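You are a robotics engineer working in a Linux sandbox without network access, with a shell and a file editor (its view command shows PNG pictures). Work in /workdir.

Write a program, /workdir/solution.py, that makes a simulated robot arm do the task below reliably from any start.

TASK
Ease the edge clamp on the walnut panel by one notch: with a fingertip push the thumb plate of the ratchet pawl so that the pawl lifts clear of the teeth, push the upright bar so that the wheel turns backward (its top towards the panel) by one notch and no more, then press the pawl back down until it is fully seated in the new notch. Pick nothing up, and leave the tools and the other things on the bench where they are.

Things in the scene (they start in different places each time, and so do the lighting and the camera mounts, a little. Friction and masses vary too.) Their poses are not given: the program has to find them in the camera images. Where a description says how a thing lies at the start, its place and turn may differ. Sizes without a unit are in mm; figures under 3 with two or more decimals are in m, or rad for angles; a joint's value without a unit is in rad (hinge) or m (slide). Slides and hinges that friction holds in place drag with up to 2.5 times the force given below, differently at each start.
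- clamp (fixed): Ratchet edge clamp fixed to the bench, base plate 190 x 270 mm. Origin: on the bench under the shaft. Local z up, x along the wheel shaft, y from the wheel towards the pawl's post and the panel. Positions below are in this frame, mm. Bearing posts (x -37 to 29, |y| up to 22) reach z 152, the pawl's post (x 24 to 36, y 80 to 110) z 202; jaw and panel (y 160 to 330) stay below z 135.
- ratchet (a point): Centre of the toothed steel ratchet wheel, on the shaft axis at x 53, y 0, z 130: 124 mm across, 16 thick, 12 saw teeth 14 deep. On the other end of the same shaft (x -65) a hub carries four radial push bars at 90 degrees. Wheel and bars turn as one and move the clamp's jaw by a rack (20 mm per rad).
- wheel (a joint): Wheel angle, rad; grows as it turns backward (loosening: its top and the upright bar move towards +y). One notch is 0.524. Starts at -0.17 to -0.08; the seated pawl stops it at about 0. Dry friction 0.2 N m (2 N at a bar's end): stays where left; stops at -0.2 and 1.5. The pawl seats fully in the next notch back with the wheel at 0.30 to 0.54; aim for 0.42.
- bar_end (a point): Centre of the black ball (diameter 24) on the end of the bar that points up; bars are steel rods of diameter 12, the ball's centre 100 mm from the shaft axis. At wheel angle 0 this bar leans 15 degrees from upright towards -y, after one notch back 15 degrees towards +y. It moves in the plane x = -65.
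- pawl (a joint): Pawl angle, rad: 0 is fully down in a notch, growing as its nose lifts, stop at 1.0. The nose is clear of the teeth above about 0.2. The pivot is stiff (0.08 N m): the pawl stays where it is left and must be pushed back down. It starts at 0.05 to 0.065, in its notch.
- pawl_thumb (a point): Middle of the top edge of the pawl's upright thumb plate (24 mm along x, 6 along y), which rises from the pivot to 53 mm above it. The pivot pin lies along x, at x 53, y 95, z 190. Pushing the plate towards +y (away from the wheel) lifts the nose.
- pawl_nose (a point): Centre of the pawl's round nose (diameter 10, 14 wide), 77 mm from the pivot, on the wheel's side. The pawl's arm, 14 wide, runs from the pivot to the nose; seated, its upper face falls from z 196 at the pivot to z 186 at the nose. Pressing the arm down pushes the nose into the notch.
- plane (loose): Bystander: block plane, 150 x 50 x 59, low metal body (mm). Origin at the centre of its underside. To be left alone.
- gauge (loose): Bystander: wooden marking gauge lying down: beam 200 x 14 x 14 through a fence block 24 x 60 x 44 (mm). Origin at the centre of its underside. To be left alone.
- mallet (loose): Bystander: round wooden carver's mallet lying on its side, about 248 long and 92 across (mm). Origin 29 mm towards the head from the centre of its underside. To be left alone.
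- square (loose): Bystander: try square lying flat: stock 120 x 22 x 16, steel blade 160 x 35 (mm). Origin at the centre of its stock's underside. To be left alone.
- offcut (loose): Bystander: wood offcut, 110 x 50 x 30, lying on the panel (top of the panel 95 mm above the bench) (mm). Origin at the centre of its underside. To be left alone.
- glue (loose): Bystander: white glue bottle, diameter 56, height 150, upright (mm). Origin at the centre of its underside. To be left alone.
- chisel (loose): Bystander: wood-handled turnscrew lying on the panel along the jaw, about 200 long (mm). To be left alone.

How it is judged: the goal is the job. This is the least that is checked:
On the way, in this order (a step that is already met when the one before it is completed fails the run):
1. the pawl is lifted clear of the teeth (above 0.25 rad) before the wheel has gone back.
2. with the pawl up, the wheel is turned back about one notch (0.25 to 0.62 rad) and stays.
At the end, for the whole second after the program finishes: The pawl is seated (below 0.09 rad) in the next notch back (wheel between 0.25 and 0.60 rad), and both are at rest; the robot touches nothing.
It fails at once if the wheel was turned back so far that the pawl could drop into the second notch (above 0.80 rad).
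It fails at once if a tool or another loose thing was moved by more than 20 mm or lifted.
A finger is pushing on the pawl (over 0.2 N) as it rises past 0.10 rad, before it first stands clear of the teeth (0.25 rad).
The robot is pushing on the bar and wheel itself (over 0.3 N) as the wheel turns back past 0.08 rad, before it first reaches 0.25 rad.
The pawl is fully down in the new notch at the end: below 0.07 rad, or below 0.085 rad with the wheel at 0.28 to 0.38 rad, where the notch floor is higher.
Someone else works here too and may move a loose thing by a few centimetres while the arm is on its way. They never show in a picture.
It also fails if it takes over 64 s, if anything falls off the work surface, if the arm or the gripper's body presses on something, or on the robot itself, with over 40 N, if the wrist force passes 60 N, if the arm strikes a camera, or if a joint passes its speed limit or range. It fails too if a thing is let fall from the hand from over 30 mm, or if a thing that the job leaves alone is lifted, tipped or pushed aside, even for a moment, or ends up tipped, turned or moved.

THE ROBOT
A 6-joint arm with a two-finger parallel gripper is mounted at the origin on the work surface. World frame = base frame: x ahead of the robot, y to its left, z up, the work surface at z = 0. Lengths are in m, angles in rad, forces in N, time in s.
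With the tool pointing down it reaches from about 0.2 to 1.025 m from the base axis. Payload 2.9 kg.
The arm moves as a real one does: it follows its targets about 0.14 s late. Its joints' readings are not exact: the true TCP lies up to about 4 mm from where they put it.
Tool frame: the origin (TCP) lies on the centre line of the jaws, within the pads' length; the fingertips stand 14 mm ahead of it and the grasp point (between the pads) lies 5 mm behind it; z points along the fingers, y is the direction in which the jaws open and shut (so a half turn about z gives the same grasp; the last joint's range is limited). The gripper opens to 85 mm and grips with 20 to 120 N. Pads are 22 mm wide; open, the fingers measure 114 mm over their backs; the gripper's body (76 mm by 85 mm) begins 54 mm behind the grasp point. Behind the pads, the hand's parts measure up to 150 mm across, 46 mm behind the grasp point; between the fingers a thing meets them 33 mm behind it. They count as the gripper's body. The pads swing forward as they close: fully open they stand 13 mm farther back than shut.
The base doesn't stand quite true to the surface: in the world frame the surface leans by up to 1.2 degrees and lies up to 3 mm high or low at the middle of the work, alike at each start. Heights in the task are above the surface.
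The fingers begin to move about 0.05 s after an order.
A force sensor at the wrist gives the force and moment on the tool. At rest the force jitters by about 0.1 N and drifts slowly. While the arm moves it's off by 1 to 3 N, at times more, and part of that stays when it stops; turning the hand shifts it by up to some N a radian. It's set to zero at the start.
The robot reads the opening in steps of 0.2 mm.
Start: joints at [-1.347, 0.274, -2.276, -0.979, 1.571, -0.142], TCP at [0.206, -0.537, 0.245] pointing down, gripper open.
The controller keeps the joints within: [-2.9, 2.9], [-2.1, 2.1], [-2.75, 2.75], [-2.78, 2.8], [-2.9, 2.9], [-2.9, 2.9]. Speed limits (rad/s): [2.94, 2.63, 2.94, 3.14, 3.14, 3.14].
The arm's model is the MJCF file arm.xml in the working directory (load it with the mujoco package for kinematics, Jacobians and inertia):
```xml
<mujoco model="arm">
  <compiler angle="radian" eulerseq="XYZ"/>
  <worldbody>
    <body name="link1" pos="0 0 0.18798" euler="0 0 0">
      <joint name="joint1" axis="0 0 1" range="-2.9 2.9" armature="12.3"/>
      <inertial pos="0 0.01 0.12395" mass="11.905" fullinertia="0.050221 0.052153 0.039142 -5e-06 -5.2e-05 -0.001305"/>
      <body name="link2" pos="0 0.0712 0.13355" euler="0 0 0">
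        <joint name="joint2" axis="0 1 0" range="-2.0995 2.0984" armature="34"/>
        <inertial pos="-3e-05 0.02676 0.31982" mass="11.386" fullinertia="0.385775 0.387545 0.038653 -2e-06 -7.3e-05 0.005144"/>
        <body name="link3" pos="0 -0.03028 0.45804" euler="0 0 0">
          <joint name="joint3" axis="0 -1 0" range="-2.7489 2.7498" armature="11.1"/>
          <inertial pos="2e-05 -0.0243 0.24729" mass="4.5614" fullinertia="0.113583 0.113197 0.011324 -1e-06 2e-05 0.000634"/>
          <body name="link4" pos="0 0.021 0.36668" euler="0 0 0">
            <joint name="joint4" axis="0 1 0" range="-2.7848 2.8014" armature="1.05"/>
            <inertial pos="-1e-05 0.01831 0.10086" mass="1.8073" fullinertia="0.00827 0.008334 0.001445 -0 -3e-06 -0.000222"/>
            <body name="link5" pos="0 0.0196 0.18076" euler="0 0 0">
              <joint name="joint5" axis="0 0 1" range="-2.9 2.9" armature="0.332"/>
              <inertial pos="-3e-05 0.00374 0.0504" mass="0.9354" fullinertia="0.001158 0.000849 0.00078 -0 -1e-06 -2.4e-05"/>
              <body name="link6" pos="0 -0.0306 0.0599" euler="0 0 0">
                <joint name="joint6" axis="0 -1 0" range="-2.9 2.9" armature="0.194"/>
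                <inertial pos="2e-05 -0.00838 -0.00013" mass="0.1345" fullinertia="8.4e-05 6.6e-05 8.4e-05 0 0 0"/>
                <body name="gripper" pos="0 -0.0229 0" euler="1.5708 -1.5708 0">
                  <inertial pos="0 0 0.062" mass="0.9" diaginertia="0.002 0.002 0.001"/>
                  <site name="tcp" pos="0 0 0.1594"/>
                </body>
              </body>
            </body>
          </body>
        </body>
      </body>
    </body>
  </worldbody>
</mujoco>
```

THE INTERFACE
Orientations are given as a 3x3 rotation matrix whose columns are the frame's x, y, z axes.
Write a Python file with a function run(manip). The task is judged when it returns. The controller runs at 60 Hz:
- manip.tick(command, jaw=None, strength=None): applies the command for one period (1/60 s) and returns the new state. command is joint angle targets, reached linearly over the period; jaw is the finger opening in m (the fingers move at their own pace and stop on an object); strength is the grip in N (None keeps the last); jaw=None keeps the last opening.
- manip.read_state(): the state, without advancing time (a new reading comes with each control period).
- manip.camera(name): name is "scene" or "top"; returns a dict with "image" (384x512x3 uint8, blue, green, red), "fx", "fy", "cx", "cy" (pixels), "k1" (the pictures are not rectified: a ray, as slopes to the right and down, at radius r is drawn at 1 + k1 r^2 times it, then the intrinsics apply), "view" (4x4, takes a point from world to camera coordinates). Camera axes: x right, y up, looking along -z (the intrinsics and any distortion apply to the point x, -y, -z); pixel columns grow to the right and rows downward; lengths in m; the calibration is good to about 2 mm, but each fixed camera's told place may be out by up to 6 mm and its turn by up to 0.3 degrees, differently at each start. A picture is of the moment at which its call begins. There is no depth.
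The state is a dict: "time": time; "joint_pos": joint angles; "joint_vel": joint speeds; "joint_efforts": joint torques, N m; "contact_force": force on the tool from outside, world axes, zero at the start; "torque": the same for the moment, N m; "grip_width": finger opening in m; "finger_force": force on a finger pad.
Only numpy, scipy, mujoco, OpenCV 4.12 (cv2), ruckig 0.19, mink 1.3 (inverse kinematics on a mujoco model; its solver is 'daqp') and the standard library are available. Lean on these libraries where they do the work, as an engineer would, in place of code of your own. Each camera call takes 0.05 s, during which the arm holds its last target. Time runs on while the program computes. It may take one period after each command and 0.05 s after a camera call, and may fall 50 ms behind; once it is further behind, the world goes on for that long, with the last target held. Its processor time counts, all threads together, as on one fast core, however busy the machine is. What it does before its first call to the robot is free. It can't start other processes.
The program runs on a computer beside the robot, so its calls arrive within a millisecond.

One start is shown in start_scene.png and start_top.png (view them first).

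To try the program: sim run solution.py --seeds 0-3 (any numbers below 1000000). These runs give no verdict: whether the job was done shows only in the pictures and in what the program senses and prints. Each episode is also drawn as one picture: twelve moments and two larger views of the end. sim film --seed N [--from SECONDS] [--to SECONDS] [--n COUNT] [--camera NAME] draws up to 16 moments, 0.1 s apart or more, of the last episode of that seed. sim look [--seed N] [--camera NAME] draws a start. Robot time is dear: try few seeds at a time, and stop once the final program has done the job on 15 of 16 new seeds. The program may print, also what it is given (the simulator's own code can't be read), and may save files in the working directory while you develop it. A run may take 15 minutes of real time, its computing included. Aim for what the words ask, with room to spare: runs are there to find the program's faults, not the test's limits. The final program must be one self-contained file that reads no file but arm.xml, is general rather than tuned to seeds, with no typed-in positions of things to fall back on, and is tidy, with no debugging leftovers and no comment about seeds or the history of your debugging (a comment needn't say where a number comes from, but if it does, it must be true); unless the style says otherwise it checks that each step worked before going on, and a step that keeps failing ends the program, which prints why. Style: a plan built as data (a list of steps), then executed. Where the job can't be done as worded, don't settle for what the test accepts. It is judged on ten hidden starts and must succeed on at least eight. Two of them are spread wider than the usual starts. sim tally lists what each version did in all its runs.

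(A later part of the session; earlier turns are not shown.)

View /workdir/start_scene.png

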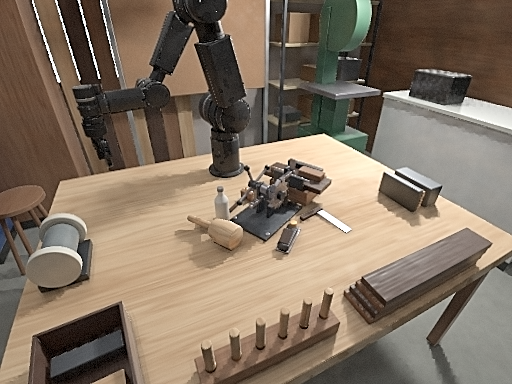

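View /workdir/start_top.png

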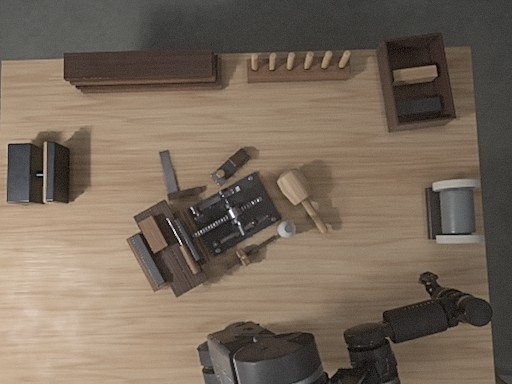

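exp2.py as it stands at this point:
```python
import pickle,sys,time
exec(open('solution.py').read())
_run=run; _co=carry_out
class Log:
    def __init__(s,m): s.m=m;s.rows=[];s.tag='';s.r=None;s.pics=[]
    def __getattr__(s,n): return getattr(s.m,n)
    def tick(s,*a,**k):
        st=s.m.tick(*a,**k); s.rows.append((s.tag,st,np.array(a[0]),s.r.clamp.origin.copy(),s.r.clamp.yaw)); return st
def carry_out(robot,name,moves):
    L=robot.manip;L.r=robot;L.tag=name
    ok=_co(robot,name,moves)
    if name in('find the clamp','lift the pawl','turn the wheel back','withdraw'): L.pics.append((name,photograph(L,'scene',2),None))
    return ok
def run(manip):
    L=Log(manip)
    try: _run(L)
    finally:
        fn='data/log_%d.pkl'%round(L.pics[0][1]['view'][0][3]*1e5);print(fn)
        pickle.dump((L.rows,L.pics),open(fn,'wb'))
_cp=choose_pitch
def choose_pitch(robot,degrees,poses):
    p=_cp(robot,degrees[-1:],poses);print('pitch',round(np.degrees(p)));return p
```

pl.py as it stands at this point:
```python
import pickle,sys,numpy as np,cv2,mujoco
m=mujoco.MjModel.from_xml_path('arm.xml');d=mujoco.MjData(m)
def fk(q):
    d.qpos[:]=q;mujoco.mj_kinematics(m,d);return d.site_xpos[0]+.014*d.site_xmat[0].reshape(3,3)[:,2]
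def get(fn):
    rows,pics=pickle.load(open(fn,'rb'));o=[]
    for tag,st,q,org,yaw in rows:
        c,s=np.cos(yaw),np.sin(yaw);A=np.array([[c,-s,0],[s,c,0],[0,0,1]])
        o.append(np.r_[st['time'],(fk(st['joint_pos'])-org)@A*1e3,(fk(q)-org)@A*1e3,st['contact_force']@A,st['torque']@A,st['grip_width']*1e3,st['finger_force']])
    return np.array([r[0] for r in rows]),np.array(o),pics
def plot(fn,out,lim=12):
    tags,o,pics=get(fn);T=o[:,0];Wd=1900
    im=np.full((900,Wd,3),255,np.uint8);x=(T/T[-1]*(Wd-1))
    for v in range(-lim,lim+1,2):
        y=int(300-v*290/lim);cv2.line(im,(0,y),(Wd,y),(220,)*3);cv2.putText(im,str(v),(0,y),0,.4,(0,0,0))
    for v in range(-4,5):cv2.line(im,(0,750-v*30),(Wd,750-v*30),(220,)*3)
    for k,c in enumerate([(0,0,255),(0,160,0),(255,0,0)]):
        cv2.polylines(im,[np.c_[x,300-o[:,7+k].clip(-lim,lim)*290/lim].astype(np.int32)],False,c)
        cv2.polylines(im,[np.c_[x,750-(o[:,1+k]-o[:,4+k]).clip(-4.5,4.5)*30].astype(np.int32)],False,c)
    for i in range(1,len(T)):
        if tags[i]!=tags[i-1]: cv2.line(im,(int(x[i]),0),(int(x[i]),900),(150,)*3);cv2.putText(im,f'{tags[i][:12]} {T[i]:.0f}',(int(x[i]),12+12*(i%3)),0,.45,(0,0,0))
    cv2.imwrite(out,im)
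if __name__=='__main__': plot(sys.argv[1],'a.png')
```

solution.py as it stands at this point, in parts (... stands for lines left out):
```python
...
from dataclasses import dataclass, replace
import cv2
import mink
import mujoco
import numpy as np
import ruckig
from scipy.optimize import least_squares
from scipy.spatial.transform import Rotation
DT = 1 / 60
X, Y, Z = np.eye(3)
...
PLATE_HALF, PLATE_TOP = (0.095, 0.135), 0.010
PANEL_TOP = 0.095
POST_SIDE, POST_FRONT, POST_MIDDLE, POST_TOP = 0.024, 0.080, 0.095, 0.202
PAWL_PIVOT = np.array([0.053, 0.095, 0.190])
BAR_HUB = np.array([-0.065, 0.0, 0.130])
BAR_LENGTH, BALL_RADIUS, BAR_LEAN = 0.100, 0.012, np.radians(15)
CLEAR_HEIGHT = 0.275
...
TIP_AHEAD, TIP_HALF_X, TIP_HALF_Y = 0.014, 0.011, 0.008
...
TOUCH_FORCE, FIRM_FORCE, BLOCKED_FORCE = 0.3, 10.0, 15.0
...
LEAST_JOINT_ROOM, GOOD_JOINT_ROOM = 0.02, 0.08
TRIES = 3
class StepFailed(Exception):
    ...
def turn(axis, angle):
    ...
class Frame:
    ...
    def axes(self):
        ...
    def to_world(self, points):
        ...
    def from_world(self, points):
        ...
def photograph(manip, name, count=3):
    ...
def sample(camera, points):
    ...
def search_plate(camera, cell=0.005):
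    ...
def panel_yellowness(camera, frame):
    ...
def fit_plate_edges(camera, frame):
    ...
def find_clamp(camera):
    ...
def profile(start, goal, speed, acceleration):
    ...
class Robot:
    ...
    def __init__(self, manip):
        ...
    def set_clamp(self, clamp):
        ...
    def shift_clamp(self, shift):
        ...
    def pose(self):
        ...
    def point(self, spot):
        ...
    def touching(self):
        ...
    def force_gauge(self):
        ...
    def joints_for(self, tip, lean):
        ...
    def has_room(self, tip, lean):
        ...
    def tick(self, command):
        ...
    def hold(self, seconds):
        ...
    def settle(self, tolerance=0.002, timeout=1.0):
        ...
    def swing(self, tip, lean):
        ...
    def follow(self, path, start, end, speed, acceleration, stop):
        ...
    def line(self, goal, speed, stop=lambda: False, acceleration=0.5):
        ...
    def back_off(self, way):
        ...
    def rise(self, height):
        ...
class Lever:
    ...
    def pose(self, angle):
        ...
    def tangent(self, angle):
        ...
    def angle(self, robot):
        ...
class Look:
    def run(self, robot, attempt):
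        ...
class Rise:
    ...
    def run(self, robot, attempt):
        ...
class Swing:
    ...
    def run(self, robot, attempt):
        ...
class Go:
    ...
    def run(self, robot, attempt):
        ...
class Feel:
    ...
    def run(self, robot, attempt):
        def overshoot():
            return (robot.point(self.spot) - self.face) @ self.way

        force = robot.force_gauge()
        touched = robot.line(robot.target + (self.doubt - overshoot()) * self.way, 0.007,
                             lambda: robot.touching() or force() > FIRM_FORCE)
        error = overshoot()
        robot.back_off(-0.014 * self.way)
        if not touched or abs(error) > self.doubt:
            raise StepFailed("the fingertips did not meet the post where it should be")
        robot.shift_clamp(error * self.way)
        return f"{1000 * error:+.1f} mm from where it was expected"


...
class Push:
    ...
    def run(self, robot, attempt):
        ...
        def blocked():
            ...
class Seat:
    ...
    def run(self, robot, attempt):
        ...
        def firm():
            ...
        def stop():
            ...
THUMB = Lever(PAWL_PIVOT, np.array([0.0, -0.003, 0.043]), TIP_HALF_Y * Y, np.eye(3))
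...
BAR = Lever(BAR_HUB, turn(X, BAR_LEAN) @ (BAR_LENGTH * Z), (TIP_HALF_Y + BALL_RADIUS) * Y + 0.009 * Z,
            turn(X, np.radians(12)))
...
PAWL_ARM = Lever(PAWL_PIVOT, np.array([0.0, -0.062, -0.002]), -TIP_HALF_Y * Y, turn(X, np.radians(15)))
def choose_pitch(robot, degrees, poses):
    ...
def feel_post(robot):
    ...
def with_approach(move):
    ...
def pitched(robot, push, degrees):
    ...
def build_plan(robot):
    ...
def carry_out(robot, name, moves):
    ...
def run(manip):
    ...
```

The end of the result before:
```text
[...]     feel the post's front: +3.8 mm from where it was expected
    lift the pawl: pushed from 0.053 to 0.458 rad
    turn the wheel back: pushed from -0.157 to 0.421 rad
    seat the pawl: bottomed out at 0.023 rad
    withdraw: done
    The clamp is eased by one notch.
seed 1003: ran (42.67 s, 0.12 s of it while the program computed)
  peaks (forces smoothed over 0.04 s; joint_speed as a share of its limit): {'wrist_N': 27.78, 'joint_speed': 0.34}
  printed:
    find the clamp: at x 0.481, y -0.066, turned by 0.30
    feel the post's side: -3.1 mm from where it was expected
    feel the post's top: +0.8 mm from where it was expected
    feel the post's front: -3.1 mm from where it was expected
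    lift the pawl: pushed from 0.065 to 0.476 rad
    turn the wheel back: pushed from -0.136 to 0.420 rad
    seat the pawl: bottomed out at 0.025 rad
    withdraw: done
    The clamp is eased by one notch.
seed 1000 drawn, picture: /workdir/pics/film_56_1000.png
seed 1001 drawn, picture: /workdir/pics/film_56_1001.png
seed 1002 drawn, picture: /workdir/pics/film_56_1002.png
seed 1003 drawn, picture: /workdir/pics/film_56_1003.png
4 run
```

```bash
cd /workdir; sim run solution.py --seeds 1004-1009 > r1.txt; sim run solution.py --seeds 1010-1015 > r2.txt; cat r1.txt r2.txt | grep -v -e drawn -e withdraw | sed -e 's/ from where it was expected//; s/peaks (.*limit)://; s/printed://; s/feel the post.s//; s/of it while the program computed//' | tr -s ' \n' ' ' | sed 's/seed /\nseed /g'; echo; python -c "
import cv2,glob,numpy as np
A=[];B=[]
for s in range(1000,1016):
    im=cv2.imread(glob.glob(f'pics/film_*_{s}.png')[0])
    a=cv2.resize(im[835:1005,790:1010],None,fx=2.2,fy=2.2,interpolation=cv2.INTER_CUBIC);cv2.putText(a,str(s),(5,20),0,.7,(0,255,255),2);A.append(a)
cv2.imwrite('a.png',np.vstack([np.hstack(A[i:i+4]) for i in range(0,16,4)]))"; sim tally solution.py
```

View /workdir/a.png

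```text

seed 1004: ran (45.26 s, 0.12 s ) {'wrist_N': 19.89, 'joint_speed': 0.34} find the clamp: at x 0.533, y -0.182, turned by -0.13 side: +2.2 mm top: -0.2 mm front: +6.8 mm lift the pawl: pushed from 0.055 to 0.472 rad turn the wheel back: pushed from -0.106 to 0.420 rad seat the pawl: bottomed out at 0.029 rad The clamp is eased by one notch. 
seed 1005: ran (46.29 s, 0.07 s ) {'wrist_N': 20.2, 'joint_speed': 0.34} find the clamp: at x 0.527, y 0.082, turned by 0.44 side: +9.3 mm top: +3.6 mm front: -0.7 mm lift the pawl: pushed from 0.052 to 0.474 rad turn the wheel back: pushed from -0.136 to 0.420 rad seat the pawl: bottomed out at 0.017 rad The clamp is eased by one notch. 
seed 1006: ran (43.91 s, 0.16 s ) {'wrist_N': 20.55, 'joint_speed': 0.34} find the clamp: at x 0.527, y -0.144, turned by -0.17 side: -0.2 mm top: +0.3 mm front: -0.3 mm lift the pawl: pushed from 0.028 to 0.473 rad turn the wheel back: pushed from -0.122 to 0.419 rad seat the pawl: bottomed out at 0.030 rad The clamp is eased by one notch. 
seed 1007: ran (45.67 s, 0.12 s ) {'wrist_N': 20.56, 'joint_speed': 0.34} find the clamp: at x 0.501, y -0.078, turned by -0.28 side: +2.4 mm top: +1.2 mm front: +4.8 mm lift the pawl: pushed from 0.042 to 0.482 rad turn the wheel back: pushed from -0.158 to 0.420 rad seat the pawl: bottomed out at 0.033 rad The clamp is eased by one notch. 
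seed 1008: ran (44.82 s, 0.15 s ) {'wrist_N': 20.14, 'joint_speed': 0.34} find the clamp: at x 0.667, y 0.012, turned by 0.60 side: -2.0 mm top: +3.3 mm front: +0.9 mm lift the pawl: pushed from 0.052 to 0.477 rad turn the wheel back: pushed from -0.136 to 0.420 rad seat the pawl: bottomed out at 0.017 rad The clamp is eased by one notch. 
seed 1009: ran (43.61 s, 0.17 s ) {'wrist_N': 19.65, 'joint_speed': 0.34} find the clamp: at x 0.523, y -0.176, turned by -0.52 side: -3.5 mm top: -0.2 mm front: +2.2 mm lift the pawl: pushed from 0.047 to 0.482 rad turn the wheel back: pushed from -0.173 to 0.419 rad seat the pawl: bottomed out at 0.035 rad The clamp is eased by one notch. 6 run 
seed 1010: ran (44.21 s, 0.11 s ) {'wrist_N': 28.06, 'joint_speed': 0.34} find the clamp: at x 0.486, y 0.067, turned by 0.62 side: +4.6 mm top: +2.8 mm front: -4.7 mm lift the pawl: pushed from 0.065 to 0.476 rad turn the wheel back: pushed from -0.146 to 0.420 rad seat the pawl: bottomed out at 0.015 rad The clamp is eased by one notch. 
seed 1011: ran (35.93 s, 0.17 s ) {'wrist_N': 29.11, 'joint_speed': 0.34} find the clamp: at x 0.554, y -0.121, turned by -0.28 side: -11.8 mm top: +1.0 mm front: -3.9 mm lift the pawl: attempt 1 failed: it is blocked lift the pawl: attempt 2 failed: it is blocked lift the pawl: attempt 3 failed: it is blocked Stopped: could not lift the pawl in 3 attempts. 
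seed 1012: ran (37.08 s, 0.08 s ) {'wrist_N': 24.86, 'joint_speed': 0.34} find the clamp: at x 0.547, y -0.004, turned by 0.04 side: -9.7 mm top: +2.6 mm front: +2.1 mm lift the pawl: attempt 1 failed: it is blocked lift the pawl: attempt 2 failed: it is blocked lift the pawl: attempt 3 failed: it is blocked Stopped: could not lift the pawl in 3 attempts. 
seed 1013: ran (43.7 s, 0.1 s ) {'wrist_N': 20.6, 'joint_speed': 0.34} find the clamp: at x 0.495, y -0.230, turned by 0.06 side: +3.6 mm top: -1.5 mm front: -1.8 mm lift the pawl: pushed from 0.061 to 0.461 rad turn the wheel back: pushed from -0.160 to 0.420 rad seat the pawl: bottomed out at 0.025 rad The clamp is eased by one notch. 
seed 1014: ran (44.97 s, 0.07 s ) {'wrist_N': 19.88, 'joint_speed': 0.34} find the clamp: at x 0.647, y 0.016, turned by 0.40 side: +4.0 mm top: +3.6 mm front: -7.1 mm lift the pawl: pushed from 0.040 to 0.460 rad turn the wheel back: pushed from -0.127 to 0.421 rad seat the pawl: bottomed out at 0.026 rad The clamp is eased by one notch. 
seed 1015: ran (43.43 s, 0.1 s ) {'wrist_N': 22.1, 'joint_speed': 0.34} find the clamp: at x 0.491, y 0.013, turned by 0.13 side: +5.0 mm top: +2.5 mm front: -9.9 mm lift the pawl: pushed from 0.047 to 0.473 rad turn the wheel back: pushed from -0.077 to 0.419 rad seat the pawl: bottomed out at 0.033 rad The clamp is eased by one notch. 6 run 
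version 1, cap.py: 12 runs, on seeds 0-11; peak wrist force 0 N, highest fall 0 mm, largest shift of a thing to be left alone 0 mm
version 2, exp.py: 1 runs, on seeds 0; peak wrist force 38 N, highest fall 0 mm, largest shift of a thing to be left alone 0 mm
version 3, exp.py: 6 runs, on seeds 0,2-3,5,7; peak wrist force 20 N, highest fall 0 mm, largest shift of a thing to be left alone 0 mm
version 4, cap2.py: 30 runs, on seeds 12-41; peak wrist force 0 N, highest fall 0 mm, largest shift of a thing to be left alone 0 mm
version 5, exp.py: 2 runs, on seeds 14,34; peak wrist force 28 N, highest fall 0 mm, largest shift of a thing to be left alone 0 mm
version 6, exp2.py: 1 runs, on seeds 22; peak wrist force 26 N, highest fall 0 mm, largest shift of a thing to be left alone 0 mm
version 7, solution.py as it stands: 16 runs, on seeds 1000-1015; peak wrist force 29 N, highest fall 0 mm, largest shift of a thing to be left alone 0 mm
```

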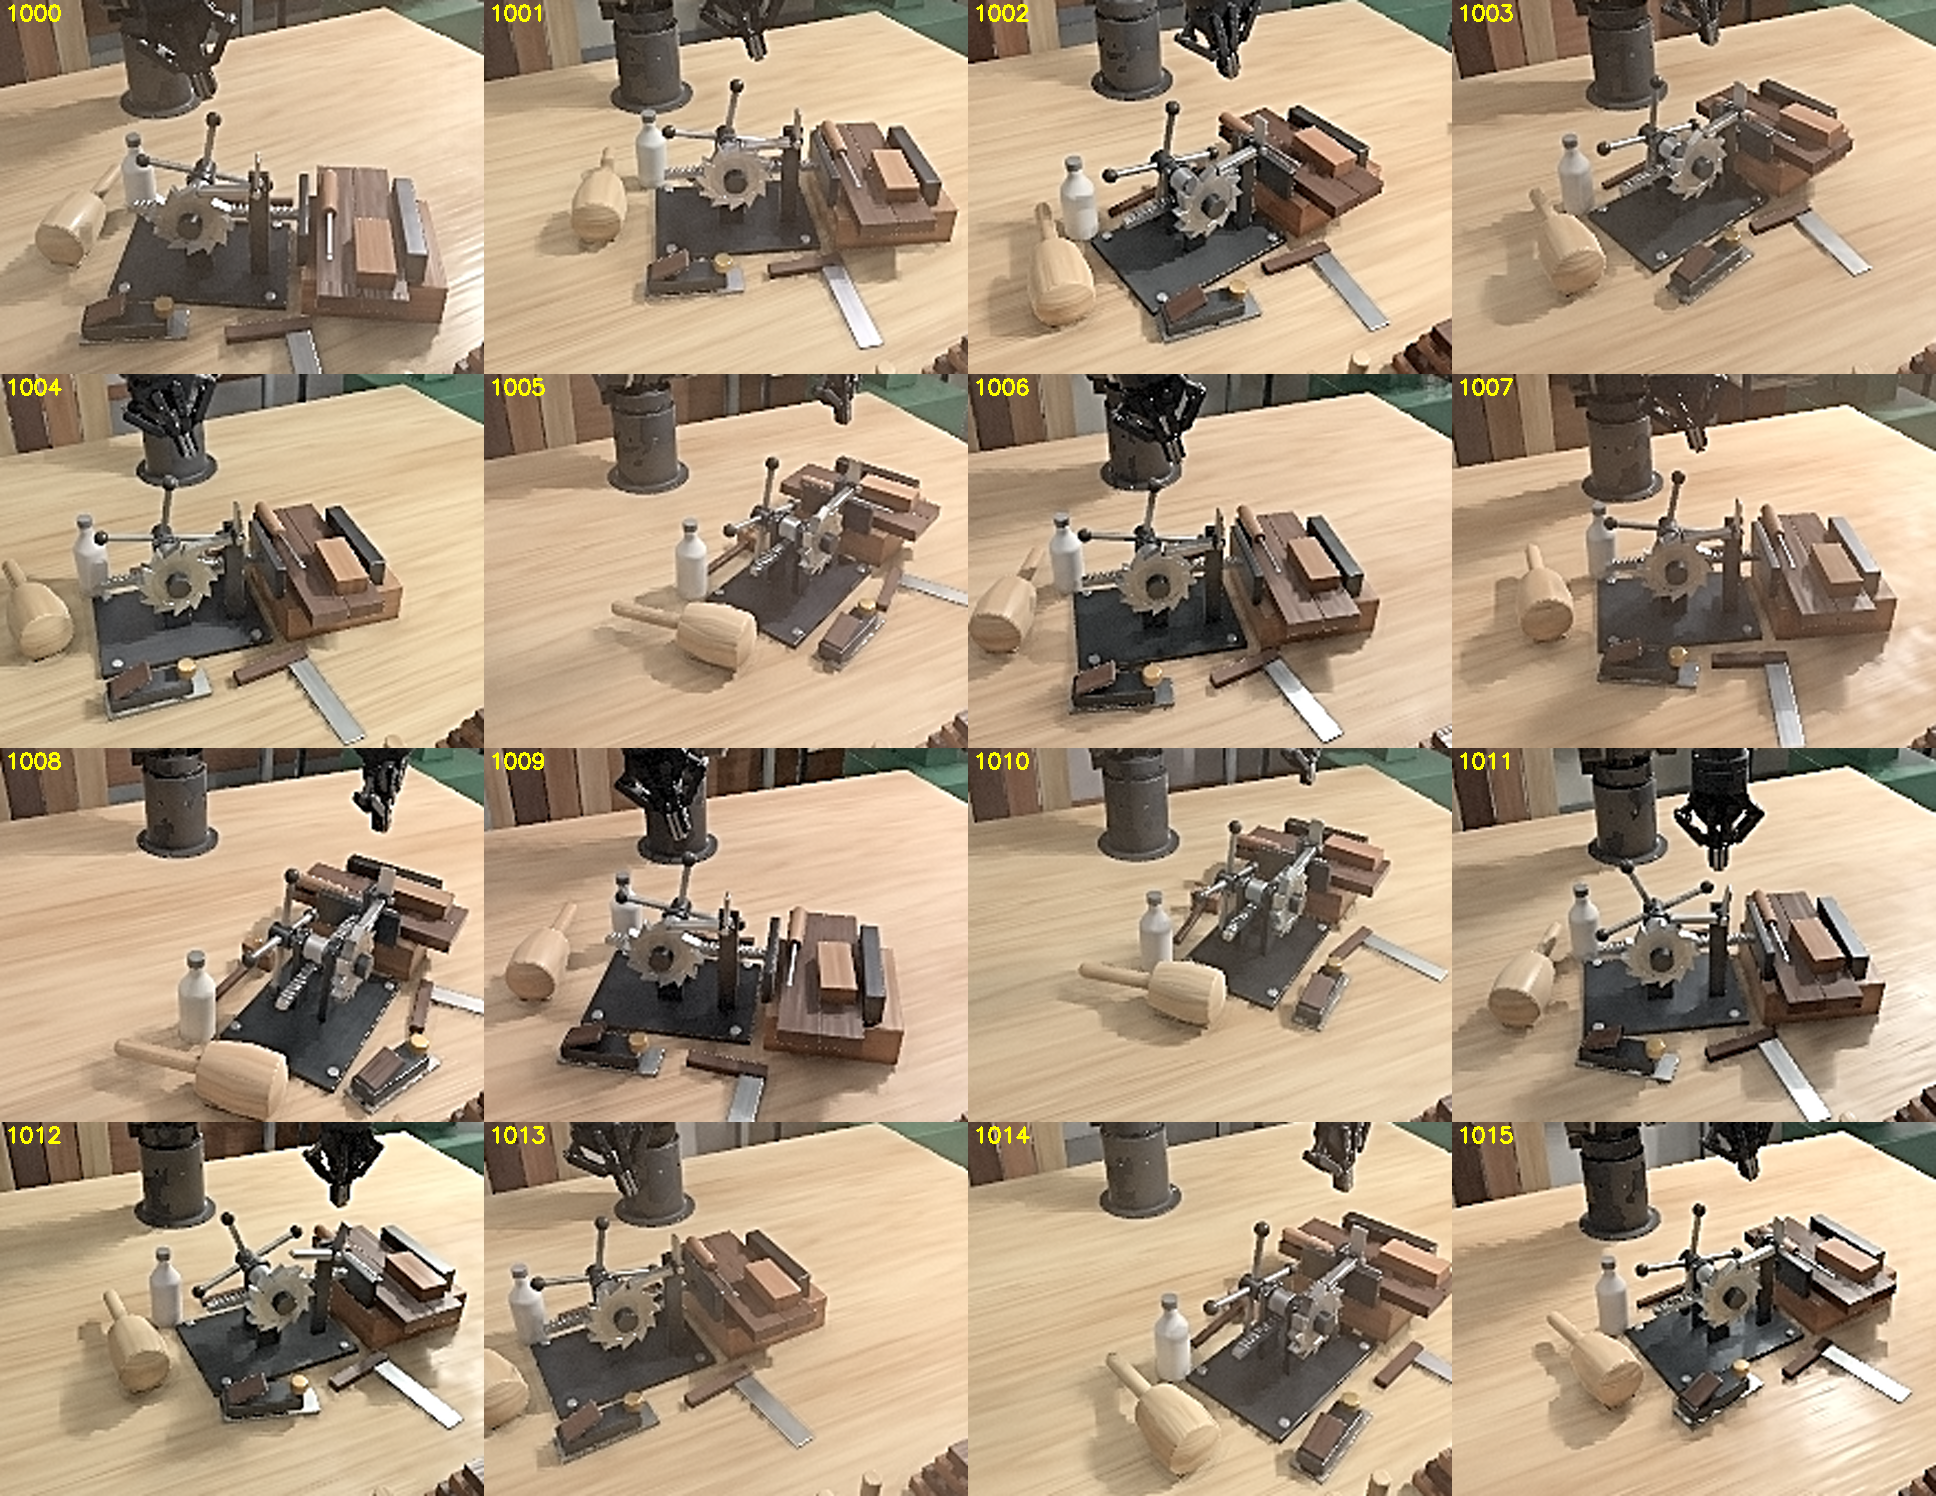

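```bash
cd /workdir; rm data/log*; sed 's/^_run=run/TRIES=1;_run=run/' exp.py > exp2.py; sim run exp2.py --seeds 1011,1012 | grep -e lift -e data; python -c "
from pl import *
import glob
np.set_printoptions(precision=1,suppress=True,linewidth=200)
for fn in glob.glob('data/log*'):
  t,o,p=get(fn);k=np.where(t=='lift the pawl')[0];k=k[o[k,14]>.1]
  rows,_=pickle.load(open(fn,'rb'))
  for i in list(range(k[0]-48,k[-1]+8,4)): print(round(o[i,0],2),o[i,1:4],o[i,4:7],o[i,7:10],(o[i,10:13]*1e3).round(),o[i,14:],(rows[i][2]-rows[i][1]['joint_pos'])*1e3)
  print()
"
```

```text
    lift the pawl: attempt 1 failed: it is blocked
    Stopped: could not lift the pawl in 1 attempts.
    data/log_-16135.pkl
    lift the pawl: attempt 1 failed: it is blocked
    Stopped: could not lift the pawl in 1 attempts.
    data/log_-15791.pkl
21.12 [ 53.   73.5 230.7] [ 53.   73.5 231. ] [0.1 0.6 0.4] [  1.   9. -12.] [0.] [ 0.3 -0.3 -1.  -2.2 -0.7  1. ]
21.19 [ 53.3  73.5 231. ] [ 53.   73.7 231. ] [0.4 0.6 0.5] [15. 14. -3.] [0.] [ 0.6 -0.4 -0.9 -0.7 -0.5  0.6]
21.26 [ 53.4  73.2 231.1] [ 53.   74.1 231.1] [0.2 0.6 0.3] [ 7. -2.  3.] [0.] [ 1.2 -0.6 -0.7 -0.   0.6  0.3]
21.32 [ 53.4  73.5 231.1] [ 53.   74.5 231.3] [0.1 0.5 0. ] [  9.  13. -14.] [0.] [ 1.5 -0.9 -0.5  0.5  0.5  1. ]
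21.39 [ 53.3  74.  231. ] [ 53.   75.1 231.4] [-0.2  0.6  0.1] [4. 1. 1.] [0.] [ 1.7 -1.2 -0.1  1.1  0.6  2.1]
21.46 [ 53.2  74.5 231. ] [ 53.   75.8 231.6] [ 0.2  0.6 -0.2] [12. -3. -9.] [0.] [ 2.  -1.6  0.3  1.9  0.5  2. ]
21.52 [ 53.2  75.1 231.1] [ 53.   76.7 231.9] [ 0.5  0.8 -0.1] [-5.  7. -7.] [0.] [ 2.5 -1.9  0.6  2.7  0.5  2.2]
21.59 [ 53.1  75.8 231.1] [ 53.   77.6 232.1] [ 0.3  0.8 -0.1] [3. 0. 1.] [0.] [ 2.8 -2.3  1.1  3.5  0.5  2.8]
21.66 [ 53.   76.7 231. ] [ 53.   78.6 232.3] [ 0.6  0.5 -0.1] [  0.   1. -20.] [0.] [ 3.1 -2.6  1.6  4.2  0.5  3.1]
21.72 [ 53.   77.6 231.1] [ 53.   79.6 232.5] [0.3 0.2 0.1] [ 2. 12.  7.] [0.] [ 3.3 -2.9  2.   5.   0.6  3.2]
21.79 [ 52.9  78.5 231.1] [ 53.   80.6 232.6] [ 0.3  0.4 -0.2] [ -3.  14. -10.] [0.] [ 3.3 -3.1  2.5  5.6  0.5  3.3]
21.86 [ 52.6  79.5 230.8] [ 53.   81.6 232.8] [ 0.8  0.6 -0.4] [ 10.  13. -12.] [0.] [ 3.4 -3.3  2.8  5.1  0.5  3.4]
21.92 [ 52.   80.5 230.4] [ 53.   82.6 232.9] [ 1.4 -3.5  1.9] [-641. -226.   -4.] [1.9] [ 3.4 -3.3  3.2  3.7  0.7  3.4]
21.99 [ 51.8  81.4 230.2] [ 53.   83.6 233. ] [ 2.6 -3.4  2.1] [-614. -450.  -17.] [1.8] [ 3.6 -3.4  3.5  3.5  0.6  3.4]
22.06 [ 51.5  82.3 230. ] [ 53.   84.6 233. ] [ 3.  -2.9  2. ] [-601. -454.  -19.] [1.8] [ 3.8 -3.4  3.8  2.7  0.6  3.4]
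22.12 [ 51.2  83.3 229.8] [ 53.   85.6 233.1] [ 3.4 -3.1  1.6] [-619. -508.  -30.] [1.8] [ 3.8 -3.3  4.1  2.   0.6  3.4]
22.19 [ 50.9  84.3 229.7] [ 53.   86.6 233.1] [ 3.9 -3.1 -1.1] [-686. -477.  -24.] [1.7] [ 3.8 -2.8  4.5  1.3  0.6  3.4]
22.26 [ 50.7  85.4 230.1] [ 53.   87.6 233.1] [ 0.6 -3.5 -2.1] [-712.   -7.    9.] [1.7] [ 3.7 -1.7  4.6  0.4  0.6  3.5]
22.32 [ 51.2  86.4 231. ] [ 53.   88.6 233.1] [-0.9 -3.2 -1.6] [-694.  227.   31.] [1.7] [ 3.6 -0.7  3.7 -0.1  0.6  3.6]
22.39 [ 51.9  87.4 231.9] [ 53.   89.6 233. ] [-0.9 -3.1 -0.8] [-666.  234.   22.] [1.5] [ 3.5  0.1  2.5 -0.1  0.6  3.5]
22.46 [ 52.4  88.5 232.5] [ 53.   90.6 233. ] [-1.  -2.8 -1.2] [-682.  248.   29.] [1.5] [ 3.4  0.5  1.5 -0.3  0.6  3.5]
22.52 [ 52.6  89.5 232.8] [ 53.   91.6 232.9] [-0.7 -3.3 -1.1] [-687.  175.   21.] [1.5] [ 3.4  0.9  1.1 -0.5  0.6  3.5]
22.59 [ 52.7  90.5 233. ] [ 53.   92.6 232.7] [ 0.1 -3.3 -1.6] [-714.  101.    6.] [1.5] [ 3.4  1.4  0.9 -0.7  0.6  3.4]
22.66 [ 52.8  91.5 233.1] [ 53.   93.6 232.6] [ 0.1 -3.5 -1.5] [-695.   66.   -8.] [1.5] [ 3.4  1.9  0.7 -1.1  0.6  3.4]
22.72 [ 52.8  92.5 233.2] [ 53.   94.6 232.4] [ 0.5 -3.5 -1.6] [-738.   50.    6.] [1.5] [ 3.4  2.5  0.6 -1.5  0.7  3.4]
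22.79 [ 52.8  93.5 233.3] [ 53.   95.6 232.2] [ 0.3 -3.6 -1.5] [-739.   38.    2.] [1.6] [ 3.4  3.   0.5 -2.   0.6  3.4]
22.86 [ 52.8  94.4 233.5] [ 53.   96.6 232. ] [ 0.4 -3.3 -1.3] [-740.    0.   -1.] [1.6] [ 3.4  3.7  0.3 -2.5  0.6  3.4]
22.92 [ 52.8  95.4 233.5] [ 53.   97.6 231.8] [ 0.9 -3.  -1.4] [-741.  -27.    4.] [1.6] [ 3.4  4.4  0.2 -3.2  0.7  3.3]
22.99 [ 52.8  96.4 233.6] [ 53.   98.5 231.5] [ 0.5 -3.3 -1.1] [-737.  -43.   -4.] [1.6] [ 3.3  5.2  0.1 -3.9  0.6  3.3]
23.06 [ 52.7  97.4 233.6] [ 53.   99.5 231.3] [ 0.5 -3.6 -0.9] [-743.  -69.    6.] [1.6] [ 3.4  6.   0.1 -4.7  0.6  3.3]
23.12 [ 52.6  98.4 233.7] [ 53.  100.5 230.9] [-0.1 -0.3  1.3] [-217.    9.   -5.] [0.8] [ 3.3  6.9  0.  -5.5  0.6  3.3]
23.19 [ 52.9  99.5 234. ] [ 53.  101.4 230.6] [ 0.1  0.8 -0.4] [-12.  16.  -5.] [0.] [ 2.9  7.5 -0.1 -4.7  0.6  3.2]
23.26 [ 53.1 100.5 233.5] [ 53.  102.1 230.4] [-0.4 -1.7  3.8] [-432.  152.   -7.] [1.9] [ 2.6  6.8 -0.2 -3.7  0.6  2.9]
23.32 [ 53.4 101.4 232.9] [ 53.  102.8 230.1] [-6.2  1.3 13.1] [ 297. 1146.   47.] [6.6] [ 2.1  5.4 -0.4 -2.3  0.5  2.6]
23.39 [ 53.6 102.3 232.4] [ 53.5 101.4 232.9] [-9.7  3.8 18.9] [ 740. 1948.   90.] [9.4] [-1.7 -2.1  2.8  8.4  0.4 -0.8]
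23.46 [ 53.9 102.5 232.7] [ 53.5  98.8 233.8] [-5.7 -0.6  5.9] [-119. 1205.   48.] [3.6] [-6.6 -4.8  2.  10.9  0.6 -5.4]
23.52 [ 54.3 102.6 232.9] [ 53.5  93.8 235.5] [-0.2 -0.   0.5] [-56.  59.   4.] [0.3] [-15.1  -9.6   1.2  15.    0.5 -14. ]
23.59 [ 54.2 101.6 232.5] [ 53.5  89.6 237. ] [ 1.  11.6 17.8] [2142. -219.   -9.] [9.1] [-20.5 -13.6  -0.   14.9   0.2 -21.1]
23.66 [ 54.7  98.9 233.3] [ 53.5  88.4 237.4] [-7.4 11.4 23.2] [2270. 1520.   72.] [11.2] [-17.2 -13.   -1.5  12.4  -1.8 -17.4]
23.72 [ 54.7  95.7 234.4] [ 53.5  88.4 237.4] [-7.6  8.4 18.7] [1650. 1634.   74.] [9.1] [-11.7 -10.   -1.9   8.6  -1.7 -12. ]
23.79 [ 54.6  93.7 235. ] [ 53.5  88.4 237.4] [-6.   6.2 11.3] [1122. 1173.   64.] [5.4] [-8.4 -7.9 -1.9  6.2 -1.7 -9.8]
23.86 [ 54.6  92.9 235.1] [ 53.5  88.4 237.4] [-5.3  5.6 11.4] [1105. 1039.   52.] [5.5] [-7.1 -7.4 -1.9  5.4 -1.6 -8.7]
23.92 [ 54.6  92.7 235.1] [ 53.5  88.4 237.4] [-5.3  6.  12.7] [1159. 1107.   55.] [6.2] [-6.7 -7.4 -1.9  5.3 -1.6 -8.3]
23.99 [ 54.6  92.7 235.2] [ 53.5  88.4 237.4] [-5.4  6.1 12.7] [1148. 1108.   47.] [6.2] [-6.7 -7.3 -1.9  5.3 -1.7 -8.1]
24.06 [ 54.6  92.7 235.1] [ 53.5  88.4 237.4] [-5.3  6.1 12.7] [1155. 1095.   45.] [6.2] [-6.7 -7.4 -1.9  5.3 -1.6 -8. ]
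24.12 [ 54.6  92.7 235.1] [ 53.5  88.4 237.4] [-5.4  5.9 12.7] [1156. 1098.   51.] [6.2] [-6.8 -7.4 -1.9  5.3 -1.6 -8. ]
24.19 [ 54.6  92.7 235.2] [ 53.5  88.4 237.4] [-5.3  6.  12.8] [1167. 1097.   42.] [6.2] [-6.7 -7.3 -1.9  5.3 -1.6 -8. ]
24.26 [ 54.6  92.7 235.2] [ 53.5  88.4 237.4] [-5.3  6.1 12.7] [1162. 1107.   37.] [6.2] [-6.7 -7.4 -1.9  5.3 -1.6 -8. ]
24.32 [ 54.6  92.7 235.2] [ 53.5  88.4 237.4] [-5.4  6.1 12.8] [1165. 1102.   46.] [6.2] [-6.7 -7.3 -1.9  5.3 -1.6 -8. ]
24.39 [ 54.6  92.7 235.2] [ 53.5  88.4 237.4] [-5.4  6.  12.7] [1139. 1099.   51.] [6.2] [-6.7 -7.3 -1.9  5.3 -1.6 -7.9]
24.46 [ 54.6  92.7 235.1] [ 53.5  88.4 237.4] [-5.4  6.  12.8] [1157. 1102.   53.] [6.2] [-6.7 -7.4 -1.9  5.3 -1.6 -8. ]
24.52 [ 54.6  92.7 235.2] [ 53.5  88.4 237.4] [-5.3  6.  12.8] [1148. 1107.   54.] [6.2] [-6.8 -7.3 -1.9  5.3 -1.6 -7.9]
24.59 [ 54.6  92.7 235.1] [ 53.5  88.4 237.4] [-5.3  6.1 12.8] [1151. 1094.   40.] [6.2] [-6.7 -7.4 -1.9  5.3 -1.6 -7.9]
24.66 [ 54.6  92.7 235.1] [ 53.5  88.4 237.4] [-5.3  6.  12.7] [1150. 1095.   40.] [6.2] [-6.7 -7.4 -1.9  5.3 -1.6 -7.9]
24.72 [ 54.6  92.7 235.2] [ 53.5  88.4 237.4] [-5.2  6.1 12.8] [1155. 1089.   60.] [6.2] [-6.7 -7.4 -1.8  5.4 -1.7 -7.9]
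24.79 [ 54.6  92.8 235.2] [ 53.5  88.4 238. ] [-5.3  6.  12.8] [1155. 1101.   53.] [6.2] [-6.8 -8.8 -1.2  7.5 -1.7 -8. ]
24.86 [ 54.5  92.7 235.1] [ 53.5  88.4 240.4] [-4.   6.3 15.2] [1233.  874.   40.] [7.6] [ -6.7 -14.1   1.3  14.8  -1.7  -8. ]
24.92 [ 54.1  92.7 235.3] [ 53.5  88.4 245. ] [2.1 5.6 8.3] [ 967. -310.  -17.] [4.1] [ -6.7 -22.7   5.9  26.5  -1.6  -7.9]
24.99 [ 53.   92.6 236.1] [ 53.5  88.4 251.4] [0.5 0.3 0. ] [ -2.   6. -19.] [0.] [ -6.5 -32.4  11.4  37.3  -1.5  -8. ]
25.06 [ 52.1  92.2 239.2] [ 53.5  88.4 258.7] [ 0.8  0.6 -0.5] [15.  7.  3.] [0.] [ -5.7 -38.6  16.   44.6  -1.5  -6.2]

19.82 [ 52.8  73.5 229.9] [ 53.   73.5 230.9] [ 0.1 -0.3  0.3] [ 4. -2.  2.] [0.] [ 0.1 -1.4 -0.7 -2.  -0.2  0.2]
19.88 [ 53.1  73.5 230.2] [ 53.   73.7 231. ] [-0.2  0.  -0.2] [ -5.  -9. -13.] [0.] [ 0.4 -1.5 -0.5 -0.5 -0.2  0.4]
19.95 [ 53.1  73.5 230.3] [ 53.   74.  231.1] [-0.1  0.   0. ] [-3. -5.  1.] [0.] [ 0.9 -1.6 -0.3  0.1 -0.2  0.7]
20.02 [ 53.1  73.5 230.3] [ 53.   74.4 231.2] [-0.1  0.1  0.1] [-13.   1.  -4.] [0.] [ 1.5 -1.8  0.   0.7 -0.2  1.1]
20.08 [ 53.1  74.  230.3] [ 53.   75.  231.4] [-0.1  0.   0.3] [-0.  2. -2.] [0.] [ 1.7 -2.   0.4  1.2 -0.2  1.5]
20.15 [ 53.   74.5 230.3] [ 53.   75.6 231.6] [0.1 0.3 0.4] [16. 15. -1.] [0.] [ 1.9 -2.2  0.9  2.  -0.2  1.9]
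20.22 [ 52.9  75.1 230.3] [ 53.   76.5 231.8] [ 0.1 -0.1  0.5] [-1. 16.  4.] [0.] [ 2.3 -2.5  1.5  2.8 -0.2  2.4]
20.28 [ 52.7  75.8 230.3] [ 53.   77.4 232. ] [-0.3  0.   0.4] [-0.  7.  1.] [0.] [ 2.7 -2.6  2.2  3.7 -0.2  2.7]
20.35 [ 52.6  76.6 230.3] [ 53.   78.4 232.2] [-0.2 -0.3  0.2] [ 0. -2.  1.] [0.] [ 3.  -2.8  2.8  4.6 -0.2  3. ]
20.42 [ 52.4  77.5 230.3] [ 53.   79.4 232.4] [-0.3  0.1  0. ] [ 2. 15.  4.] [0.] [ 3.1 -2.9  3.5  5.3 -0.2  3.2]
20.48 [ 52.3  78.4 230.3] [ 53.   80.4 232.6] [-0.   0.3 -0. ] [ -4. -12.   0.] [0.] [ 3.2 -3.   4.2  6.  -0.2  3.2]
20.55 [ 51.7  79.4 229.9] [ 53.   81.3 232.7] [0.1 0.3 0.2] [ 8. -1. 10.] [0.] [ 3.2 -3.1  4.8  5.  -0.2  3.3]
20.62 [ 51.1  80.3 229.4] [ 53.   82.3 232.9] [ 0.3 -0.8 -0.1] [-131.  -93.   13.] [0.4] [ 3.2 -3.   5.4  3.7 -0.2  3.3]
20.68 [ 51.   81.1 229.4] [ 53.   83.3 232.9] [ 2.7 -4.6  0.4] [-728. -482.    1.] [2.] [ 3.5 -2.9  5.6  3.4 -0.2  3.2]
20.75 [ 51.1  82.  229.6] [ 53.   84.3 233. ] [ 0.5 -4.4 -2.7] [-793.  -92.   25.] [1.9] [ 3.7 -2.8  5.   2.2 -0.1  3.3]
20.82 [ 51.3  83.  229.9] [ 53.   85.4 233.1] [-1.7 -4.7 -2.6] [-787.  275.   48.] [1.9] [ 3.8 -2.6  4.1  1.1 -0.1  3.4]
20.88 [ 51.8  84.1 230.8] [ 53.   86.4 233.1] [-2.  -4.6 -2.4] [-780.  186.   45.] [1.9] [ 3.7 -1.6  3.3  0.9 -0.1  3.4]
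20.95 [ 52.3  85.2 231.9] [ 53.   87.4 233.1] [-1.  -4.  -0.8] [-751.  160.   20.] [1.6] [ 3.5 -0.4  2.6  0.9 -0.1  3.3]
21.02 [ 52.7  86.3 232.8] [ 53.   88.4 233.1] [-0.6 -3.5 -1.4] [-757.  162.   15.] [1.6] [ 3.5  0.5  1.9  0.8 -0.1  3.3]
21.08 [ 52.9  87.3 233.1] [ 53.   89.4 233. ] [-0.6 -4.1 -1.1] [-771.  152.   26.] [1.6] [ 3.4  1.   1.5  0.6 -0.1  3.3]
21.15 [ 52.9  88.3 233.3] [ 53.   90.4 233. ] [-0.4 -4.4 -0.8] [-768.  105.   18.] [1.6] [ 3.3  1.4  1.3  0.3 -0.1  3.3]
21.22 [ 53.   89.4 233.6] [ 53.   91.4 232.9] [-0.4 -4.4 -1.1] [-783.   78.   22.] [1.7] [ 3.3  1.9  1.2  0.2 -0.1  3.3]
21.28 [ 53.   90.4 233.8] [ 53.   92.4 232.8] [-0.3 -4.4 -0.9] [-794.   71.   22.] [1.7] [ 3.3  2.5  1.1 -0.1 -0.1  3.3]
21.35 [ 53.1  91.4 234. ] [ 53.   93.4 232.6] [-0.  -4.4 -0.9] [-798.   72.   11.] [1.7] [ 3.3  3.1  1.  -0.2 -0.1  3.3]
21.42 [ 53.2  92.4 234.3] [ 53.   94.4 232.5] [-0.3 -4.3 -1.1] [-791.   62.   19.] [1.7] [ 3.3  3.8  0.9 -0.5 -0.1  3.3]
21.48 [ 53.2  93.4 234.5] [ 53.   95.4 232.3] [ 0.1 -4.3 -1.1] [-802.   36.   17.] [1.7] [ 3.3  4.5  0.8 -0.9 -0.1  3.3]
21.55 [ 53.2  94.4 234.6] [ 53.   96.3 232.1] [-0.1 -4.3 -1.1] [-796.   31.   -1.] [1.7] [ 3.2  5.2  0.7 -1.3 -0.1  3.2]
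21.62 [ 53.2  95.4 234.8] [ 53.   97.3 231.9] [-0.4 -2.7  1.8] [-293.   43.   22.] [1.3] [ 3.3  6.   0.7 -1.7 -0.2  3.2]
21.68 [ 53.2  96.5 235. ] [ 53.   98.3 231.6] [-0.2 -0.4  0.3] [-9. 14. 28.] [0.] [ 3.   6.9  0.5 -2.2 -0.2  3.2]
21.75 [ 53.2  97.6 235.2] [ 53.   99.3 231.3] [0.  0.3 0.4] [ 7.  4. -6.] [0.] [ 2.8  7.6  0.3 -2.9 -0.2  3.1]
21.82 [ 53.1  98.6 234.5] [ 53.  100.2 231. ] [-0.8 -2.   9.4] [-273.   48.   30.] [4.6] [ 2.7  7.1  0.2 -3.4 -0.2  3.2]
21.88 [ 53.4  99.6 234. ] [ 53.2  99.  234.2] [-5.3  1.1 21.5] [ 393. 1060.   59.] [10.3] [-0.8 -1.4  2.   6.4 -0.3 -0.3]
21.95 [ 53.7 100.2 234. ] [ 53.2  97.1 234.7] [-9.1 -2.   7.2] [-394. 1724.   83.] [5.4] [-4.8 -3.6  0.5  7.3 -0.2 -3.8]
22.02 [ 53.6 100.2 233.9] [ 53.2  92.3 236. ] [-4.1 -1.4 10.7] [-149.  714.   45.] [5.6] [-12.5  -7.8  -1.2   9.   -0.2 -11.6]
22.08 [ 53.6  99.8 233.8] [ 53.2  87.5 237.3] [-3.4  8.5 16.2] [1778.  537.   56.] [7.9] [-19.7 -12.1  -3.   10.2  -0.5 -19.5]
22.15 [ 53.8  98.1 234. ] [ 53.2  85.6 237.9] [-8.3 10.9 25.7] [2424. 1361.  104.] [13.] [-19.1 -12.9  -3.8   9.4  -3.1 -20.3]
22.22 [ 54.1  95.1 234.9] [ 53.2  85.6 237.9] [-11.2   9.   22.4] [1830. 1996.  104.] [10.8] [-14.1 -10.3  -3.8   6.7  -3.4 -13.7]
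22.28 [ 54.   92.8 235.5] [ 53.2  85.6 237.9] [-10.2   5.9  13.8] [1235. 1947.   99.] [6.8] [-10.5  -8.2  -3.7   3.9  -3.3 -11.1]
22.35 [ 54.   91.7 235.7] [ 53.2  85.6 237.9] [-10.7   5.3  12.8] [1147. 1963.  100.] [6.3] [-8.8 -7.4 -3.7  2.8 -3.3 -9.8]
22.42 [ 54.1  91.5 235.7] [ 53.2  85.6 237.9] [-11.5   5.6  14.2] [1196. 2122.  114.] [7.1] [-8.4 -7.4 -3.7  2.8 -3.3 -9.3]
22.48 [ 54.1  91.5 235.7] [ 53.2  85.6 237.9] [-11.3   5.5  14.4] [1197. 2120.  100.] [7.1] [-8.4 -7.4 -3.7  2.7 -3.3 -9. ]
22.55 [ 54.1  91.5 235.7] [ 53.2  85.6 237.9] [-11.3   5.4  14.4] [1196. 2118.  110.] [7.1] [-8.3 -7.4 -3.7  2.7 -3.3 -9. ]
22.62 [ 54.1  91.5 235.7] [ 53.2  85.6 237.9] [-11.3   5.5  14.3] [1192. 2112.  124.] [7.1] [-8.3 -7.4 -3.7  2.7 -3.3 -8.9]
22.68 [ 54.1  91.5 235.7] [ 53.2  85.6 237.9] [-11.4   5.4  14.4] [1199. 2105.  111.] [7.1] [-8.4 -7.4 -3.7  2.7 -3.3 -8.9]
22.75 [ 54.1  91.5 235.7] [ 53.2  85.6 237.9] [-11.4   5.5  14.3] [1195. 2110.  127.] [7.1] [-8.3 -7.3 -3.7  2.7 -3.3 -8.9]
22.82 [ 54.1  91.5 235.7] [ 53.2  85.6 237.9] [-11.2   5.5  14.3] [1199. 2119.  119.] [7.1] [-8.4 -7.4 -3.7  2.8 -3.3 -8.9]
22.88 [ 54.1  91.5 235.7] [ 53.2  85.6 237.9] [-11.4   5.5  14.3] [1189. 2114.  117.] [7.1] [-8.4 -7.4 -3.7  2.7 -3.3 -8.8]
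22.95 [ 54.1  91.5 235.7] [ 53.2  85.6 237.9] [-11.3   5.6  14.4] [1199. 2110.  114.] [7.1] [-8.3 -7.4 -3.7  2.7 -3.3 -8.9]
23.02 [ 54.1  91.5 235.7] [ 53.2  85.6 237.9] [-11.3   5.4  14.4] [1190. 2110.  115.] [7.1] [-8.3 -7.4 -3.7  2.7 -3.3 -8.9]
23.08 [ 54.1  91.5 235.7] [ 53.2  85.6 237.9] [-11.3   5.4  14.3] [1206. 2112.  115.] [7.1] [-8.3 -7.4 -3.7  2.8 -3.3 -8.9]
23.15 [ 54.1  91.5 235.7] [ 53.2  85.6 237.9] [-11.3   5.5  14.3] [1195. 2117.  120.] [7.1] [-8.4 -7.4 -3.7  2.7 -3.3 -8.9]
23.22 [ 54.1  91.5 235.7] [ 53.2  85.6 237.9] [-11.3   5.5  14.2] [1207. 2113.  121.] [7.1] [-8.3 -7.4 -3.7  2.7 -3.3 -8.9]
23.28 [ 54.1  91.5 235.7] [ 53.2  85.6 238.3] [-11.2   5.5  14.3] [1197. 2117.  117.] [7.1] [-8.3 -8.2 -3.3  3.9 -3.3 -8.9]
23.35 [ 54.1  91.5 235.7] [ 53.2  85.6 240.1] [-11.4   5.4  14.6] [1211. 2085.  114.] [7.2] [ -8.4 -12.   -1.4   9.6  -3.3  -8.9]
23.42 [ 53.7  91.4 235.7] [ 53.2  85.6 244.1] [-5.2  6.  15.5] [1263.  955.   63.] [7.9] [ -8.3 -19.5   2.7  19.9  -3.3  -8.9]
23.48 [ 52.6  91.3 236.2] [ 53.2  85.6 250.2] [ 0.4 -0.   0. ] [ -6. -76.  -0.] [0.2] [ -8.2 -28.5   8.9  31.7  -3.2  -8.9]
23.55 [ 51.2  90.8 238. ] [ 53.2  85.6 257.3] [-0.3  0.1 -0.2] [15. 14. 13.] [0.] [ -7.6 -35.7  14.4  39.2  -3.1  -8.7]
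```

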